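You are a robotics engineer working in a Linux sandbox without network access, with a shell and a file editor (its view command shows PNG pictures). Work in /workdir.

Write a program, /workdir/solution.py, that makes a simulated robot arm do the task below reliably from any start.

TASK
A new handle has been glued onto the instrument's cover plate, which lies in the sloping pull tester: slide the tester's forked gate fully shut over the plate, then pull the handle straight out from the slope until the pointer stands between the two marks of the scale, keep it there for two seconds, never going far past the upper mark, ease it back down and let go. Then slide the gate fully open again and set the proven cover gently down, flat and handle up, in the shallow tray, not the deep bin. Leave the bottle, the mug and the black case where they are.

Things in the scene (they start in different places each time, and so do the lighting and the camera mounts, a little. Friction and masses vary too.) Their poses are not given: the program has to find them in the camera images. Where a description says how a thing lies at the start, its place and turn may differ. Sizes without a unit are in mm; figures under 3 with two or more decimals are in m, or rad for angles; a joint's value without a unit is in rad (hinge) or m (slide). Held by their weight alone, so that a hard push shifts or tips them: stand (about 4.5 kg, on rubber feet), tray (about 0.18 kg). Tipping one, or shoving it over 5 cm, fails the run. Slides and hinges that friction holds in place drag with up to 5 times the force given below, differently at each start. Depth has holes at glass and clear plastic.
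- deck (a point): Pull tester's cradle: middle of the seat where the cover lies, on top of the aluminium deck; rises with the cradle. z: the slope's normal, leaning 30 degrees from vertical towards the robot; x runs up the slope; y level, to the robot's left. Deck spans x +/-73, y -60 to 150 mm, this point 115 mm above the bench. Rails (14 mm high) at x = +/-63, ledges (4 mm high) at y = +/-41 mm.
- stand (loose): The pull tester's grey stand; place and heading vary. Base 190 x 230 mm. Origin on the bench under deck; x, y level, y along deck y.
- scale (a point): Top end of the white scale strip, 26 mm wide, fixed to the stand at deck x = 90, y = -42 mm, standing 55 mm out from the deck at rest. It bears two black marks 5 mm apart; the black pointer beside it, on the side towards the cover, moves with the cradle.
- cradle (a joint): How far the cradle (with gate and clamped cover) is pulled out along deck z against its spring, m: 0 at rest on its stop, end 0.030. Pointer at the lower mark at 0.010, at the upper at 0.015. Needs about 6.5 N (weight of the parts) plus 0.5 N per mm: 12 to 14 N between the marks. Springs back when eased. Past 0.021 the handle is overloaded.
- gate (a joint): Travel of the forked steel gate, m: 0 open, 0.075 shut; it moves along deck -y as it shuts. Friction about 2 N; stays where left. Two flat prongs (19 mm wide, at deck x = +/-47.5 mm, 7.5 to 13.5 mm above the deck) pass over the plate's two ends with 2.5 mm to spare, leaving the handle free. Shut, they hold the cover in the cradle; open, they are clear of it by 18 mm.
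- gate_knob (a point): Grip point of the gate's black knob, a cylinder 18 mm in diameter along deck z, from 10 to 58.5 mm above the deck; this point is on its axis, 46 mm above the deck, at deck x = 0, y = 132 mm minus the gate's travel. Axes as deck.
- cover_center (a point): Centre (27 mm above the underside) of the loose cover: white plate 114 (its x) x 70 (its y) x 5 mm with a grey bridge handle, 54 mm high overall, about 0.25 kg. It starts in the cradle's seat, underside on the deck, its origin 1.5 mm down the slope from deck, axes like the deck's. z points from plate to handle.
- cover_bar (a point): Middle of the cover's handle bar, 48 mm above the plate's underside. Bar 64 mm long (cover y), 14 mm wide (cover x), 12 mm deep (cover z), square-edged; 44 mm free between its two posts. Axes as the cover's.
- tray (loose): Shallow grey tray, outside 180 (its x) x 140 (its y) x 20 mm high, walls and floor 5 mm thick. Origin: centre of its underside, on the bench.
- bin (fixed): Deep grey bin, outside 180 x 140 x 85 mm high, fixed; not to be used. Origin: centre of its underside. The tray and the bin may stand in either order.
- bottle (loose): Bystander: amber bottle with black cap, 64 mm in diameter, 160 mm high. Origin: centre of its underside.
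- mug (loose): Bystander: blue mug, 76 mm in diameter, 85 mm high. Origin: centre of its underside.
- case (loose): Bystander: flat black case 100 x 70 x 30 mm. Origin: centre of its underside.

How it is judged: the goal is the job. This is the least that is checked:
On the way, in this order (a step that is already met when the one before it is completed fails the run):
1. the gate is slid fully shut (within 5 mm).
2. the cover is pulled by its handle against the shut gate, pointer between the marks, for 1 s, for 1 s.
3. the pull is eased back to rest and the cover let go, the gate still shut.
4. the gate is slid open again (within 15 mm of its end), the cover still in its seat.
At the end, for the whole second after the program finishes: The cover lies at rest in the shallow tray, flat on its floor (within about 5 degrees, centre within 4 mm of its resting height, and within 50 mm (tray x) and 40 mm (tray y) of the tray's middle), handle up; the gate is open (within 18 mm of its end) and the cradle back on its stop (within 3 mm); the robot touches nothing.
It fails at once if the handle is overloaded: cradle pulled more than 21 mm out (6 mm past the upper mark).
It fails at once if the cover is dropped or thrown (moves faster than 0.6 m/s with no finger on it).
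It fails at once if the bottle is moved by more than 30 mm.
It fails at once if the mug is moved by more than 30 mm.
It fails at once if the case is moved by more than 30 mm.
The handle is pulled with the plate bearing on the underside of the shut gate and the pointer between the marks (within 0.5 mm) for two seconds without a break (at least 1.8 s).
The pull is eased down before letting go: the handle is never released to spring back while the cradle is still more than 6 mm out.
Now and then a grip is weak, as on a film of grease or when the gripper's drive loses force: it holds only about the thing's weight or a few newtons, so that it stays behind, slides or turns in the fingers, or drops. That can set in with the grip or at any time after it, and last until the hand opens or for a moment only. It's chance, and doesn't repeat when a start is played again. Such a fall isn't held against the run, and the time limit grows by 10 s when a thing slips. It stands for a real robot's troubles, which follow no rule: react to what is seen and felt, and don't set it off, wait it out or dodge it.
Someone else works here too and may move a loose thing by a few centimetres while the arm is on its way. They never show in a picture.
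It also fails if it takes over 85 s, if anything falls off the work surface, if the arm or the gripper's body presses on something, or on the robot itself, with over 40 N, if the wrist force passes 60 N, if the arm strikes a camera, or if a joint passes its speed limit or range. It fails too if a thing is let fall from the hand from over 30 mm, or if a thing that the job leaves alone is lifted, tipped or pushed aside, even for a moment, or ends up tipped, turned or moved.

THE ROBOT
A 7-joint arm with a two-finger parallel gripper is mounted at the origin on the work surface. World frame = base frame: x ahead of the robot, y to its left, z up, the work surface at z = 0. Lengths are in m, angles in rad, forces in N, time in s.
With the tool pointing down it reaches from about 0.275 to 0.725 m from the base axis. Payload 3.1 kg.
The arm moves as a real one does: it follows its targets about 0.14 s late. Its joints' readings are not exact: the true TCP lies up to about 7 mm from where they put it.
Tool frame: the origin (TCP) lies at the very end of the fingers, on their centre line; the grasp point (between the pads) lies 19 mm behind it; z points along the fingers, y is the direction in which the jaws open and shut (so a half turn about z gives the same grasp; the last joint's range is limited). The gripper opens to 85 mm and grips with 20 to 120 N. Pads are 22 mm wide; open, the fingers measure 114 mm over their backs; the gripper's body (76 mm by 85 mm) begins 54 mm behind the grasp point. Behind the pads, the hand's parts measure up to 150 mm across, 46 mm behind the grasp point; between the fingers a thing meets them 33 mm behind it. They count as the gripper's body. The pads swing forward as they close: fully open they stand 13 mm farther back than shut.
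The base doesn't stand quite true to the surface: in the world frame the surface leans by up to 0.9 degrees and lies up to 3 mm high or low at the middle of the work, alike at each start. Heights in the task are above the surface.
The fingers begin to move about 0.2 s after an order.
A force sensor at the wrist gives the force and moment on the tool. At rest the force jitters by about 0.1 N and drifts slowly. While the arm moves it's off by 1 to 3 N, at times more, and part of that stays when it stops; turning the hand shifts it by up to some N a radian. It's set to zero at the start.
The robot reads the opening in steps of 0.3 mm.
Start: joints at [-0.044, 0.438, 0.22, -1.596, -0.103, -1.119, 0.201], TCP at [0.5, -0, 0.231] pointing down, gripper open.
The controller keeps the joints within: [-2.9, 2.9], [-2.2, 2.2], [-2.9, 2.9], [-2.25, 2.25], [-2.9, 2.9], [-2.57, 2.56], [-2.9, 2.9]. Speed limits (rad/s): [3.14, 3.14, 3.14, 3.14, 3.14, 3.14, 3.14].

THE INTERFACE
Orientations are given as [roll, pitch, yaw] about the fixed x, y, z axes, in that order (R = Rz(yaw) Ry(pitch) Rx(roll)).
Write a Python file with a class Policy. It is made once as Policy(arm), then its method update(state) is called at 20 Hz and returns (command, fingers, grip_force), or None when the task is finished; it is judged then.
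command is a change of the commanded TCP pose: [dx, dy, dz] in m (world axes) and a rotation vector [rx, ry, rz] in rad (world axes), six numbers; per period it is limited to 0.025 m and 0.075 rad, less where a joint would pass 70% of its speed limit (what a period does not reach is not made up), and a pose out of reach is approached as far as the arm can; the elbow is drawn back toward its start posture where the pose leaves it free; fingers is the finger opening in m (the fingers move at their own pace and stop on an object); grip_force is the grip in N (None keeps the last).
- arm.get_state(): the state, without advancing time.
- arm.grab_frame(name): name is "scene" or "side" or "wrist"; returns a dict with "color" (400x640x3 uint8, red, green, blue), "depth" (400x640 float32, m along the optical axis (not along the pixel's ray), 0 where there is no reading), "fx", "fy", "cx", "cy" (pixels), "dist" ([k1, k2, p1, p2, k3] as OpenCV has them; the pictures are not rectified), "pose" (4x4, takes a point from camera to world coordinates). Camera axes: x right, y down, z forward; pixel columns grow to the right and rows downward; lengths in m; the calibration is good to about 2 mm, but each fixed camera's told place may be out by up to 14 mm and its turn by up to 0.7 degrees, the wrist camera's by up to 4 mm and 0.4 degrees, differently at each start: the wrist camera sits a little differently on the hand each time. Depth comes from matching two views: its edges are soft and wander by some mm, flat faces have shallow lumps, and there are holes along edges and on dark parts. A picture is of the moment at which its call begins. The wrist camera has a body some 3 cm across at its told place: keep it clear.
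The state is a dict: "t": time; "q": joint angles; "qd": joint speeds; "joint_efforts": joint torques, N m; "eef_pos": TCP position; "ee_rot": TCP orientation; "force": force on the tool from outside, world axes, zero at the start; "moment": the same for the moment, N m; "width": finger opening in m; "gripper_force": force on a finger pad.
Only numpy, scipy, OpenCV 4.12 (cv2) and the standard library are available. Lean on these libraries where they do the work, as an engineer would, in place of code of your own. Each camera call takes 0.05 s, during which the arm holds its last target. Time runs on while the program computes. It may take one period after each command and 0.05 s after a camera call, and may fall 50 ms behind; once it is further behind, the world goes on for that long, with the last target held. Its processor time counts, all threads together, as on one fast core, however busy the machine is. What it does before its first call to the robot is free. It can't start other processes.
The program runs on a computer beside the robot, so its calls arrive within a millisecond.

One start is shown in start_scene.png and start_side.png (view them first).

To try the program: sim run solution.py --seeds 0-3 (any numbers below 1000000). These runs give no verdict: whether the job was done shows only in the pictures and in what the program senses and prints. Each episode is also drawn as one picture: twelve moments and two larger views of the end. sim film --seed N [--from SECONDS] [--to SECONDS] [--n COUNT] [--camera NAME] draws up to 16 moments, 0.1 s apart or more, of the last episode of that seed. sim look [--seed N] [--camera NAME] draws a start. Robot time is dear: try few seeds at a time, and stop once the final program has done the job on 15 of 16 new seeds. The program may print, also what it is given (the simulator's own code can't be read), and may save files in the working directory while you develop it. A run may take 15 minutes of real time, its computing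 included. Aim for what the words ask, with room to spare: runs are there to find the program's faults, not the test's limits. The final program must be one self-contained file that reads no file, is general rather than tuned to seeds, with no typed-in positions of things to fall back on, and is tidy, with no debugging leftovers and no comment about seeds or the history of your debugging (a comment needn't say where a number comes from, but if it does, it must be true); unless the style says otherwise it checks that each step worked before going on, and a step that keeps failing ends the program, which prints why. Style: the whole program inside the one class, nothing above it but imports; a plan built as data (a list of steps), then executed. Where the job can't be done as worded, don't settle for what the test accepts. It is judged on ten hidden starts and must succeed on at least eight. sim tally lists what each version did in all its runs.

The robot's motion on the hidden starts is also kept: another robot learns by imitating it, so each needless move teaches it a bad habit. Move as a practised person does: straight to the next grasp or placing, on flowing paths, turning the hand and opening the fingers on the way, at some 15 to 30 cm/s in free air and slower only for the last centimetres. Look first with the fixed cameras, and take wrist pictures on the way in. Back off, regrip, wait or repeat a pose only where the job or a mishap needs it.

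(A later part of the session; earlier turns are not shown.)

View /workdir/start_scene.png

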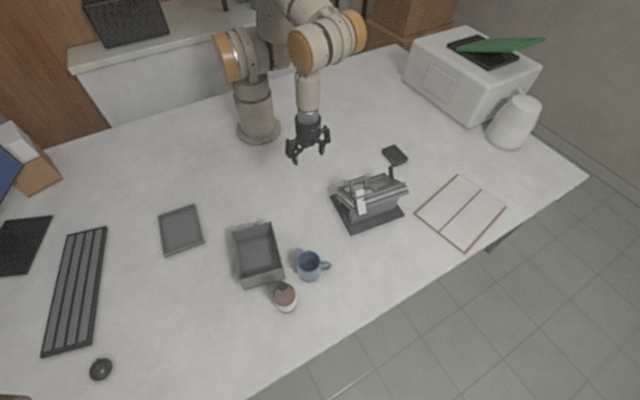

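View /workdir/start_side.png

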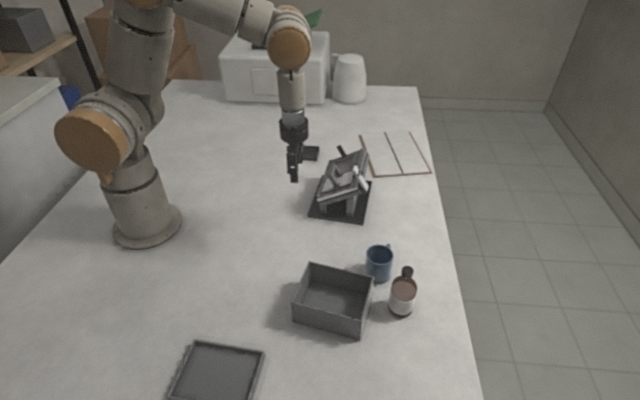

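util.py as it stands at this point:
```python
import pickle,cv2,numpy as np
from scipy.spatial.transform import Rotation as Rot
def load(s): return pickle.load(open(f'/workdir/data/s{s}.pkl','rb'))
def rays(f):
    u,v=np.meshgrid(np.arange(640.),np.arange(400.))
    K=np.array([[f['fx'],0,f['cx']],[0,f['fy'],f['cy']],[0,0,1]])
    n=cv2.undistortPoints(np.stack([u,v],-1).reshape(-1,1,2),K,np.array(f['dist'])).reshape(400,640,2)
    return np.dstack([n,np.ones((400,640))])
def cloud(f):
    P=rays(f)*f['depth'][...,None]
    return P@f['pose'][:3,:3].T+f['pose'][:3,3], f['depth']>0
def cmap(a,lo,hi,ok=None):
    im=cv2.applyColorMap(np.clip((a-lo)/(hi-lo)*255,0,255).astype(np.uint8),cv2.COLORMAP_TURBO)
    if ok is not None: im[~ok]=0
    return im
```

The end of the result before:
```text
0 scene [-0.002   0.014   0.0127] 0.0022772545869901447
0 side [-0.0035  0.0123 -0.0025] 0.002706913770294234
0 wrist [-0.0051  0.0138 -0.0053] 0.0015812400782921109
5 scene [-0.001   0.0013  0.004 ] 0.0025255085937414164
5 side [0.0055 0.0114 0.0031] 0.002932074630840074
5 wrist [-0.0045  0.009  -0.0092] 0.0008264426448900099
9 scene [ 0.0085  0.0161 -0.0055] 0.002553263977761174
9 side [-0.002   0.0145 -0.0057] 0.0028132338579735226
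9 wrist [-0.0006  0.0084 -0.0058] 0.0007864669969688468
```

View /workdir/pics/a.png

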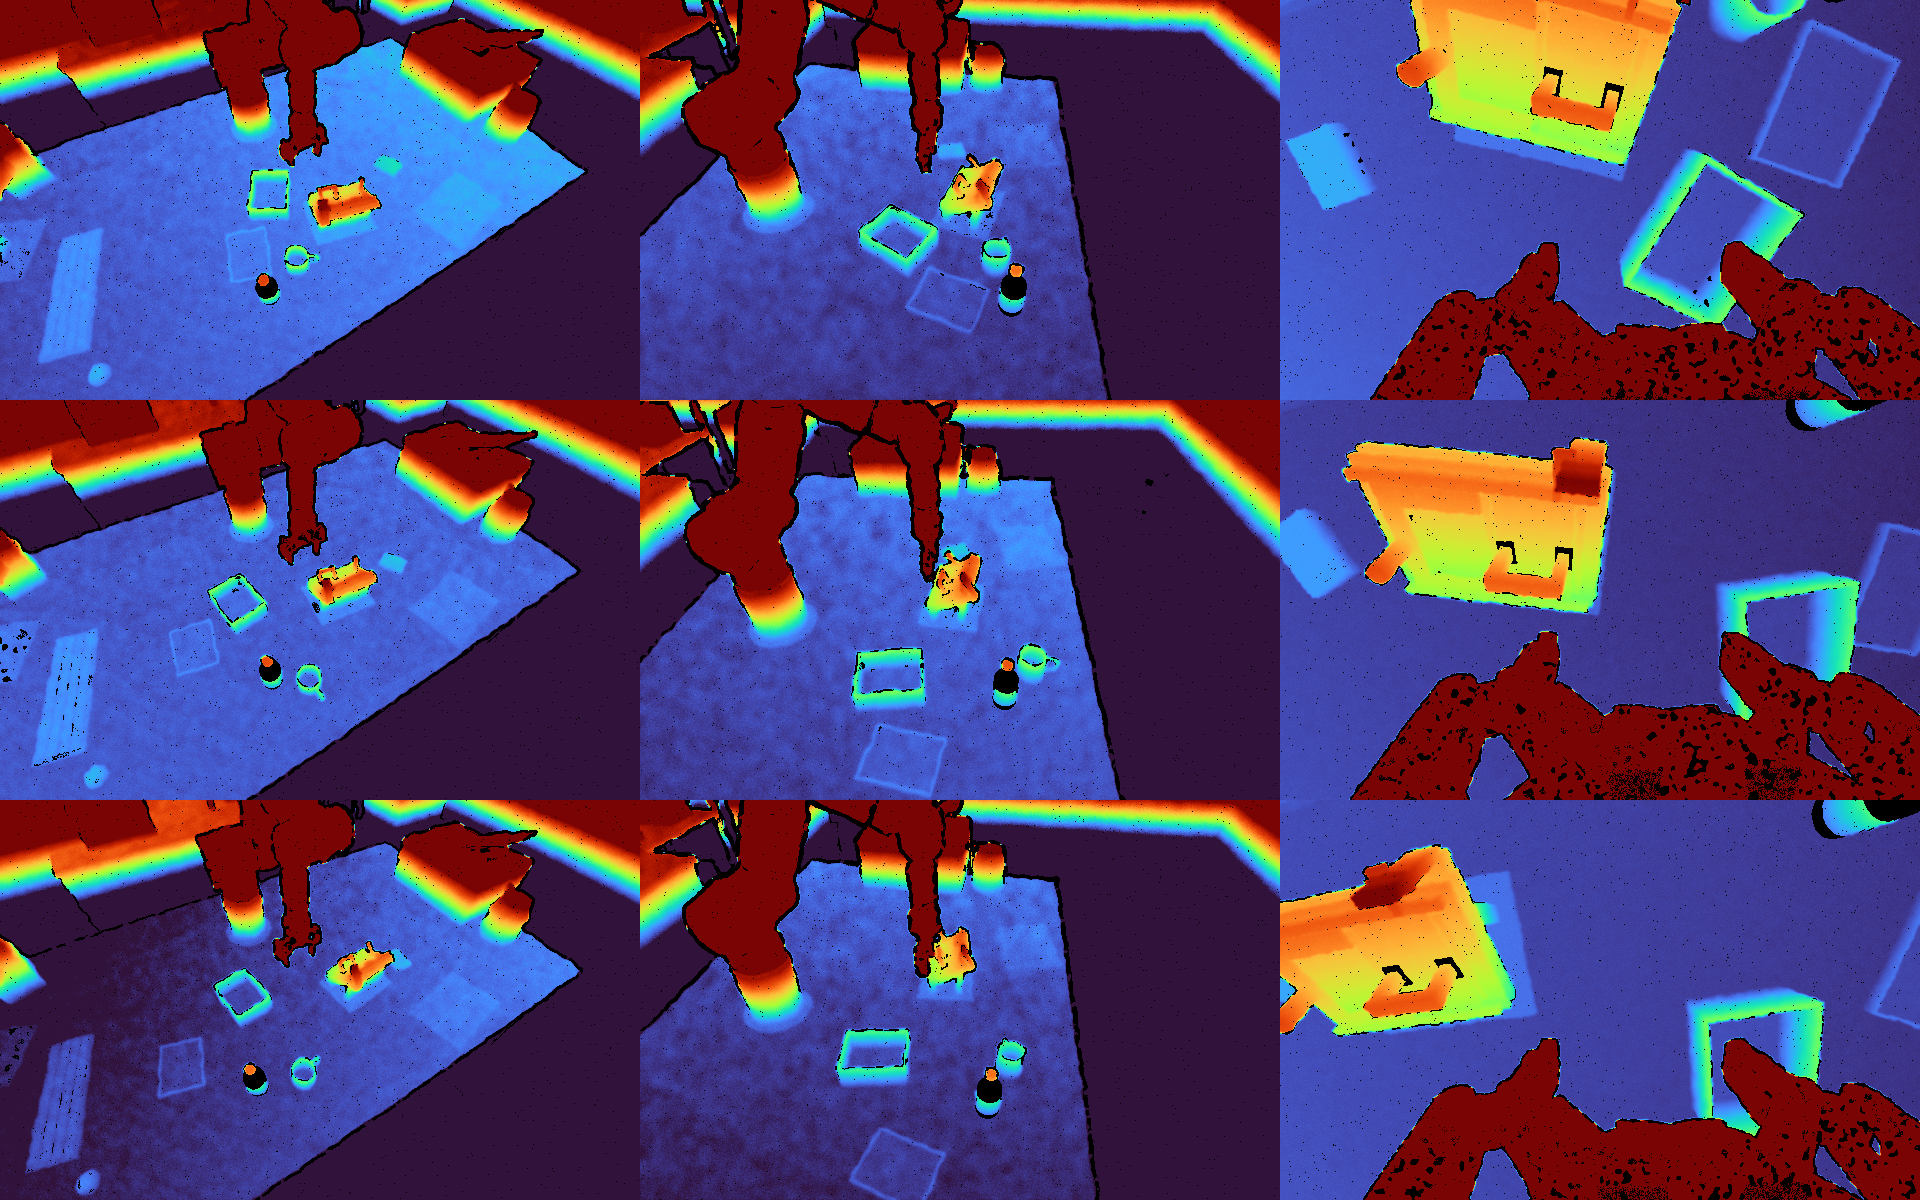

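```bash
cd /workdir; cat > t1.py <<'E'
from util import *
def deckR(yaw): return Rot.from_euler('yz',[-np.pi/6,yaw]).as_matrix()
rows=[]
for s in range(11):
    d=load(s); f=d['wrist']; st=d['st']
    T=np.eye(4);T[:3,:3]=Rot.from_euler('xyz',st['ee_rot']).as_matrix();T[:3,3]=st['eef_pos']
    C=np.linalg.inv(T)@f['pose']
    P,ok=cloud(f)
    m=ok&(P[...,2]>.09)&(P[...,2]<.21)&(P[...,1]>-.08)
    Q=P[m];col=f['color'][m]
    best=None
    for yaw in np.arange(-.7,.7,.01):
        h=Q[::5]@deckR(yaw)[:,2];H,e=np.histogram(h,np.arange(-.4,.1,.002))
        if best is None or (H**2).sum()>best[0]: best=((H**2).sum(),yaw)
    R=deckR(best[1]);L=Q@R
    z0=np.percentile(L[:,2],8)
    b=(L[:,2]-z0>.045)&(L[:,0]<np.median(L[:,0])+.04)
    B=L[b];B=B[B[:,1]<B[:,1].min()+.08]
    top=np.percentile(B[:,2],70);B=B[abs(B[:,2]-top)<.002]
    c=np.array([np.median(B[:,0])+.0015,(B[:,1].min()+B[:,1].max())/2,top-.054])
    print(s,C[:3,3].round(4),Rot.from_matrix(C[:3,:3]).as_euler('xyz',degrees=True).round(2),'yaw',round(best[1],2),(R@c).round(3))
    L-=c
    if s in (0,1,2,3,5,6):
        u=((.17-L[:,1])/.00125).astype(int);v=((.13-L[:,0])/.00125).astype(int);k=(u>=0)&(u<200)&(v>=0)&(v<180)
        H=np.full((180,200),-1.);im=np.zeros((180,200,3),np.uint8);o=np.argsort(L[k,2])
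        H[v[k][o],u[k][o]]=L[k,2][o];im[v[k][o],u[k][o]]=col[k][o][:,::-1]
        rows.append(cv2.resize(np.vstack([cmap(H,-.02,.06,H>-1),im]),None,fx=3,fy=3,interpolation=cv2.INTER_NEAREST))
cv2.imwrite('pics/a.png',np.hstack([rows[0],rows[2],rows[4]]))
E
python3 t1.py
```

View /workdir/pics/a.png

```text
0 [ 0.0666 -0.0194 -0.1423] [-1.534e+01 -3.000e-02  8.998e+01] yaw -0.22 [ 0.414 -0.066  0.114]
1 [ 0.0666 -0.0194 -0.1423] [-1.534e+01 -3.000e-02  8.998e+01] yaw 0.25 [ 0.449 -0.008  0.156]
2 [ 0.0666 -0.0194 -0.1423] [-1.534e+01 -3.000e-02  8.998e+01] yaw -0.21 [ 0.409 -0.037  0.112]
3 [ 0.0666 -0.0194 -0.1423] [-1.534e+01 -3.000e-02  8.998e+01] yaw 0.06 [0.585 0.006 0.11 ]
4 [ 0.0666 -0.0194 -0.1423] [-1.534e+01 -3.000e-02  8.998e+01] yaw -0.2 [ 0.458 -0.027  0.139]
5 [ 0.0666 -0.0194 -0.1423] [-1.534e+01 -3.000e-02  8.998e+01] yaw -0.11 [ 0.436 -0.025  0.123]
6 [ 0.0666 -0.0194 -0.1423] [-1.534e+01 -3.000e-02  8.998e+01] yaw -0.06 [ 0.428 -0.07   0.129]
7 [ 0.0666 -0.0194 -0.1423] [-1.534e+01 -3.000e-02  8.998e+01] yaw -0.13 [ 0.44  -0.028  0.139]
8 [ 0.0666 -0.0194 -0.1423] [-1.534e+01 -3.000e-02  8.998e+01] yaw 0.15 [ 0.489 -0.064  0.145]
9 [ 0.0666 -0.0194 -0.1423] [-1.535e+01 -3.000e-02  8.998e+01] yaw 0.14 [ 0.505 -0.058  0.161]
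10 [ 0.0666 -0.0194 -0.1423] [-1.534e+01 -3.000e-02  8.998e+01] yaw -0.16 [ 0.558 -0.027  0.107]
```

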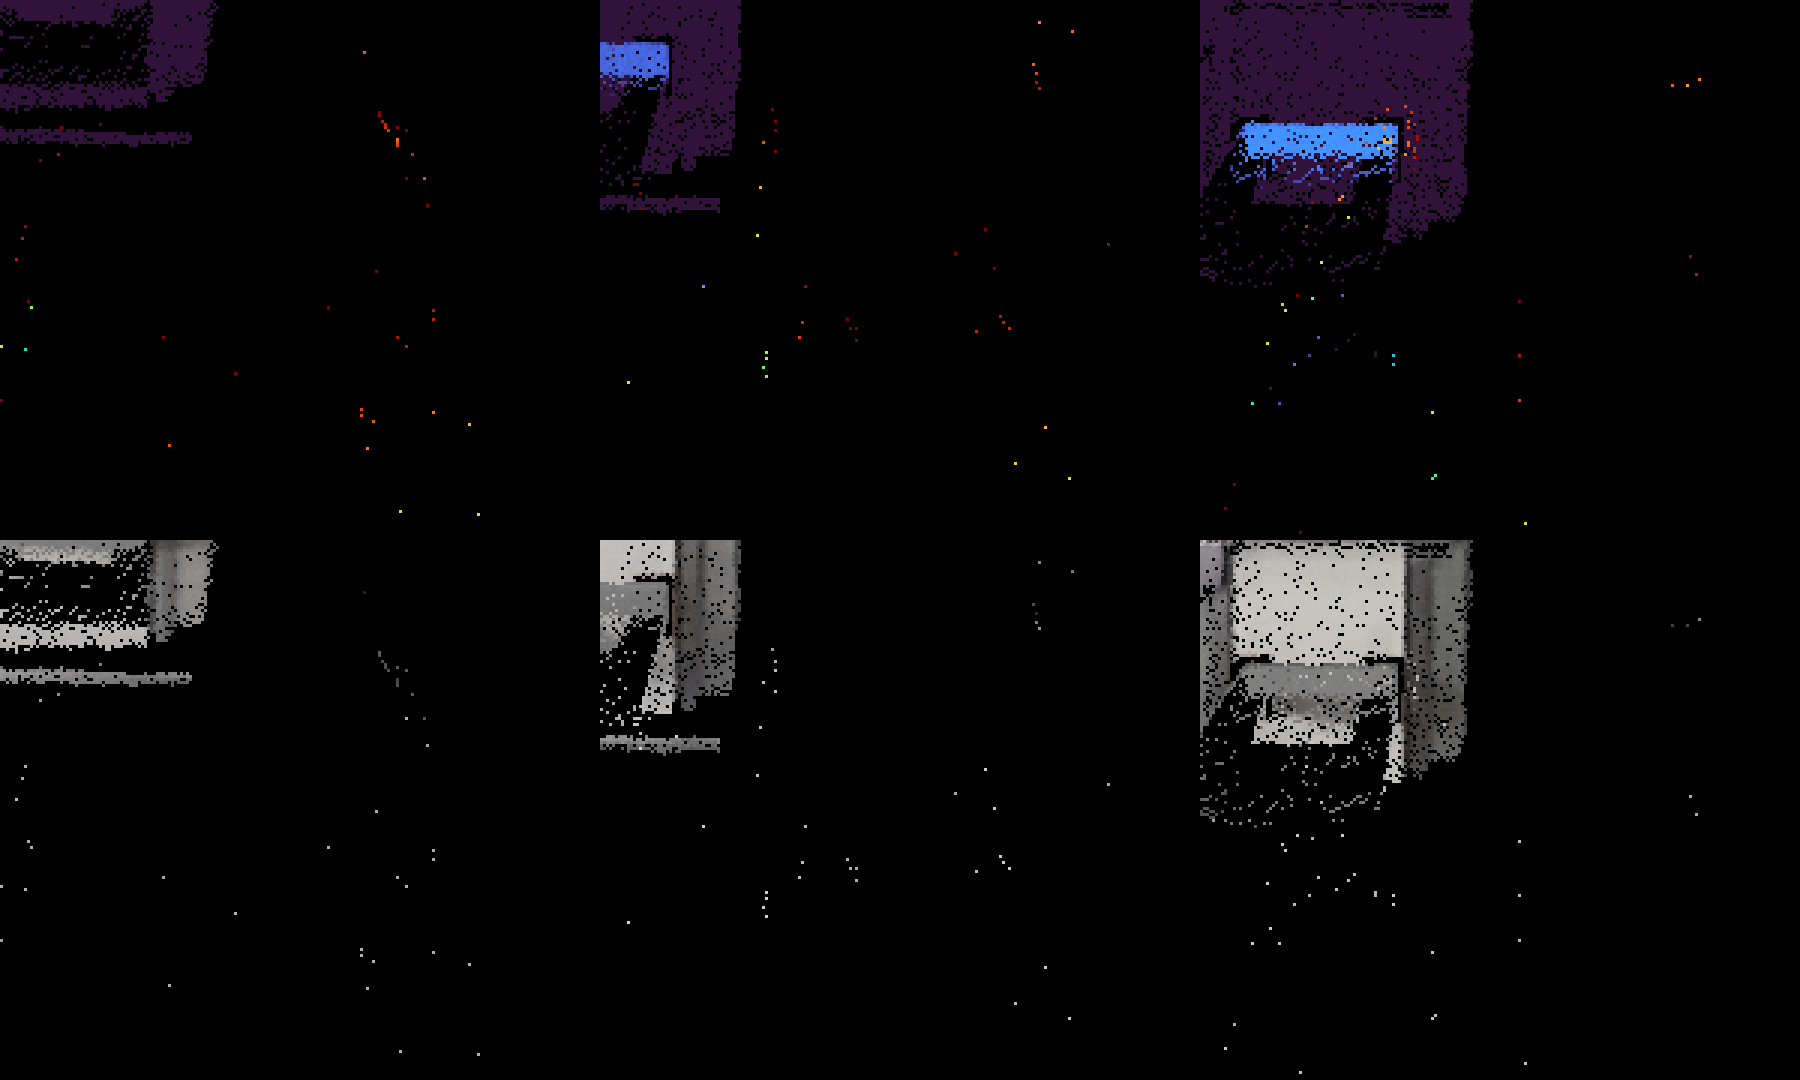

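```bash
cd /workdir; cat > t2.py <<'E'
from util import *
import time
def deckR(yaw): return Rot.from_euler('yz',[-np.pi/6,yaw]).as_matrix()
B=np.array([[-73,73,-60,150,-8,0],[59,67,-60,150,0,14],[-67,-59,-60,150,0,14],
 [38,57,53,140,7.5,13.5],[-57,-38,53,140,7.5,13.5],[-57,57,122,142,7.5,13.5],[-8,8,124,140,10,58.5],
 [-58.5,55.5,-35,35,0,5],[-8.5,5.5,-32,32,42,54],[-8.5,5.5,22,32,5,42],[-8.5,5.5,-32,-22,5,42],[89,92,-55,-29,0,55]])/1000
def sdf(L,B):
    c=(B[:,::2]+B[:,1::2])/2;h=(B[:,1::2]-B[:,::2])/2
    d=L[:,None]-c;q=abs(d)-h;o=np.maximum(q,0);s=np.linalg.norm(o,axis=2)+np.minimum(q.max(2),0)
    k=s.argmin(1);i=np.arange(len(L));q=q[i,k];o=o[i,k];s=s[i,k]
    g=np.where((s>0)[:,None],o/np.maximum(s,1e-9)[:,None],q==q.max(1,keepdims=True))*np.sign(d[i,k])
    return s,g
def fit(Q,R,p,B,sc=(.015,.01,.01,.006,.006,.004,.004,.003,.002,.002,.002,.002)):
    for c in sc:
        L=(Q-p)@R;s,g=sdf(L,B);w=1/(1+(s/c)**2)**2
        J=np.c_[g,np.cross(L,g)];x=np.linalg.solve(J.T@(J*w[:,None])+np.diag([1e-1]*3+[1e-2]*3),J.T@(w*s))
        p=p+R@x[:3];R=R@Rot.from_rotvec(x[3:]).as_matrix()
    return R,p,np.mean(abs(s)<.002)
def good(f):
    P,ok=cloud(f);d=f['depth'];k=np.ones((3,3),np.uint8)
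    dd=np.where(ok,d,9).astype(np.float32)
    return P,ok&(cv2.dilate(d,k)-cv2.erode(dd,k)<.03*d)
if __name__=='__main__':
  rows=[];allL=[]
  for s in range(11):
    d=load(s);Q=[]
    for c in('scene','side'):
        P,ok=good(d[c]);Q.append(P[ok&(P[...,2]>.1)&(P[...,2]<.21)&(P[...,0]>.3)&(np.hypot(P[...,0],P[...,1])<.8)])
    Q=np.vstack(Q);ij=((Q[:,:2]+[0,.8])/.005).astype(int);M=np.zeros((170,330),np.uint8);M[ij[:,0],ij[:,1]]=1
    M=cv2.morphologyEx(M,cv2.MORPH_CLOSE,np.ones((3,3)));n,lab,stt,_=cv2.connectedComponentsWithStats(M)
    Q=Q[lab[ij[:,0],ij[:,1]]==1+stt[1:,4].argmax()]
    (cx,cy),wh,a=cv2.minAreaRect(Q[:,:2].astype(np.float32));yaw=(np.radians(a)+np.pi/4)%(np.pi/2)-np.pi/4
    R=deckR(yaw);p=np.array([cx,cy,.115])-R[:,1]*.045
    P,ok=good(d['wrist']);m=ok&(P[...,2]>.06)&(P[...,2]<.215)&(np.linalg.norm(P-p-R[:,1]*.045,axis=2)<.15);W=P[m];col=d['wrist']['color'][m]
    t=time.time();R2,p2,q=fit(W[::15],R,p,B);R2,p2,q=fit(W[::15],R2,p2,B);t=time.time()-t
    print(s,p.round(3),round(np.degrees(yaw),1),p2.round(4),Rot.from_matrix(R2).as_euler('xyz',degrees=True).round(1),round(q,2),len(W)//15,round(t,3))
    pickle.dump((R2,p2),open(f'data/pose{s}.pkl','wb'))
    allL.append((W-p2)@R2)
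  L=np.vstack(allL)
  u=((.17-L[:,1])/.001).astype(int);v=((.13-L[:,0])/.001).astype(int);k=(u>=0)&(u<250)&(v>=0)&(v<220)
  H=np.full((220,250),-1.);o=np.argsort(L[k,2]);H[v[k][o],u[k][o]]=L[k,2][o]
  im=cv2.resize(cmap(H,-.02,.06,H>-1),None,fx=4,fy=4,interpolation=0)
  for b in B: cv2.rectangle(im,(int((.17-b[2])*4000),int((.13-b[0])*4000)),(int((.17-b[3])*4000),int((.13-b[1])*4000)),(255,255,255),1)
  sec=[]
  for ax,m,lo in((0,abs(L[:,1]+.042)<.008,-.1),(0,abs(L[:,1]-.09)<.02,-.1),(1,abs(L[:,0])<.005,-.08),(1,abs(L[:,0]-.047)<.005,-.08)):
    S=np.full((400,1000,3),255,np.uint8)
    for g in range(-100,200,10): 
        cv2.line(S,(int((g/1000-lo)*4000),0),(int((g/1000-lo)*4000),400),(200,200,200) if g%50 else (0,0,255));cv2.line(S,(0,280-g*4),(1000,280-g*4),(200,200,200) if g%50 else (0,0,255))
    u=((L[m,ax]-lo)*4000).astype(int);v=(280-L[m,2]*4000).astype(int);k=(u>=0)&(u<1000)&(v>=0)&(v<400);S[v[k],u[k]]=0;sec.append(S)
  cv2.imwrite('pics/a.png',np.hstack([np.vstack([im,np.zeros((320,1000,3),np.uint8),sec[3]]),np.vstack(sec[:3]+[np.zeros((400,1000,3),np.uint8)])]))
E
python3 t2.py
```

View /workdir/pics/a.png

```text
0 [0.611 0.033 0.115] -7.6 [0.5965 0.0309 0.1093] [  0.9 -29.6 -14.5] 0.91 1988 0.123
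1 [0.507 0.15  0.115] 17.6 [0.4779 0.1469 0.1147] [  1.5 -29.7  11. ] 0.73 1582 0.095
2 [0.595 0.119 0.115] -5.2 [0.5699 0.106  0.1118] [  1.  -29.7 -13.7] 0.79 2197 0.134
3 [0.618 0.038 0.115] 8.8 [0.5855 0.0291 0.1113] [  0.7 -29.7   2.1] 0.82 2330 0.138
4 [0.626 0.028 0.115] -6.2 [0.6166 0.0325 0.1115] [  1.4 -30.1 -10. ] 0.69 1775 0.108
5 [0.56  0.069 0.115] -0.6 [0.5439 0.0765 0.1094] [  0.8 -29.9  -7.3] 0.74 1974 0.123
6 [0.609 0.105 0.115] 1.5 [0.5756 0.0974 0.1121] [  0.9 -29.6  -4.5] 0.91 2328 0.141
7 [0.656 0.059 0.115] -2.0 [0.6379 0.0568 0.1075] [  0.6 -29.4  -8.3] 0.92 1450 0.089
8 [0.601 0.183 0.115] 15.2 [0.5618 0.1869 0.1097] [  0.4 -29.8   7.8] 0.84 1942 0.117
9 [0.539 0.204 0.115] 14.3 [0.5266 0.185  0.1111] [  0.4 -30.1   7.9] 0.79 1761 0.107
10 [0.583 0.003 0.115] -4.3 [ 0.5604 -0.0036  0.1064] [  0.8 -29.6 -10.6] 0.9 2222 0.133
```

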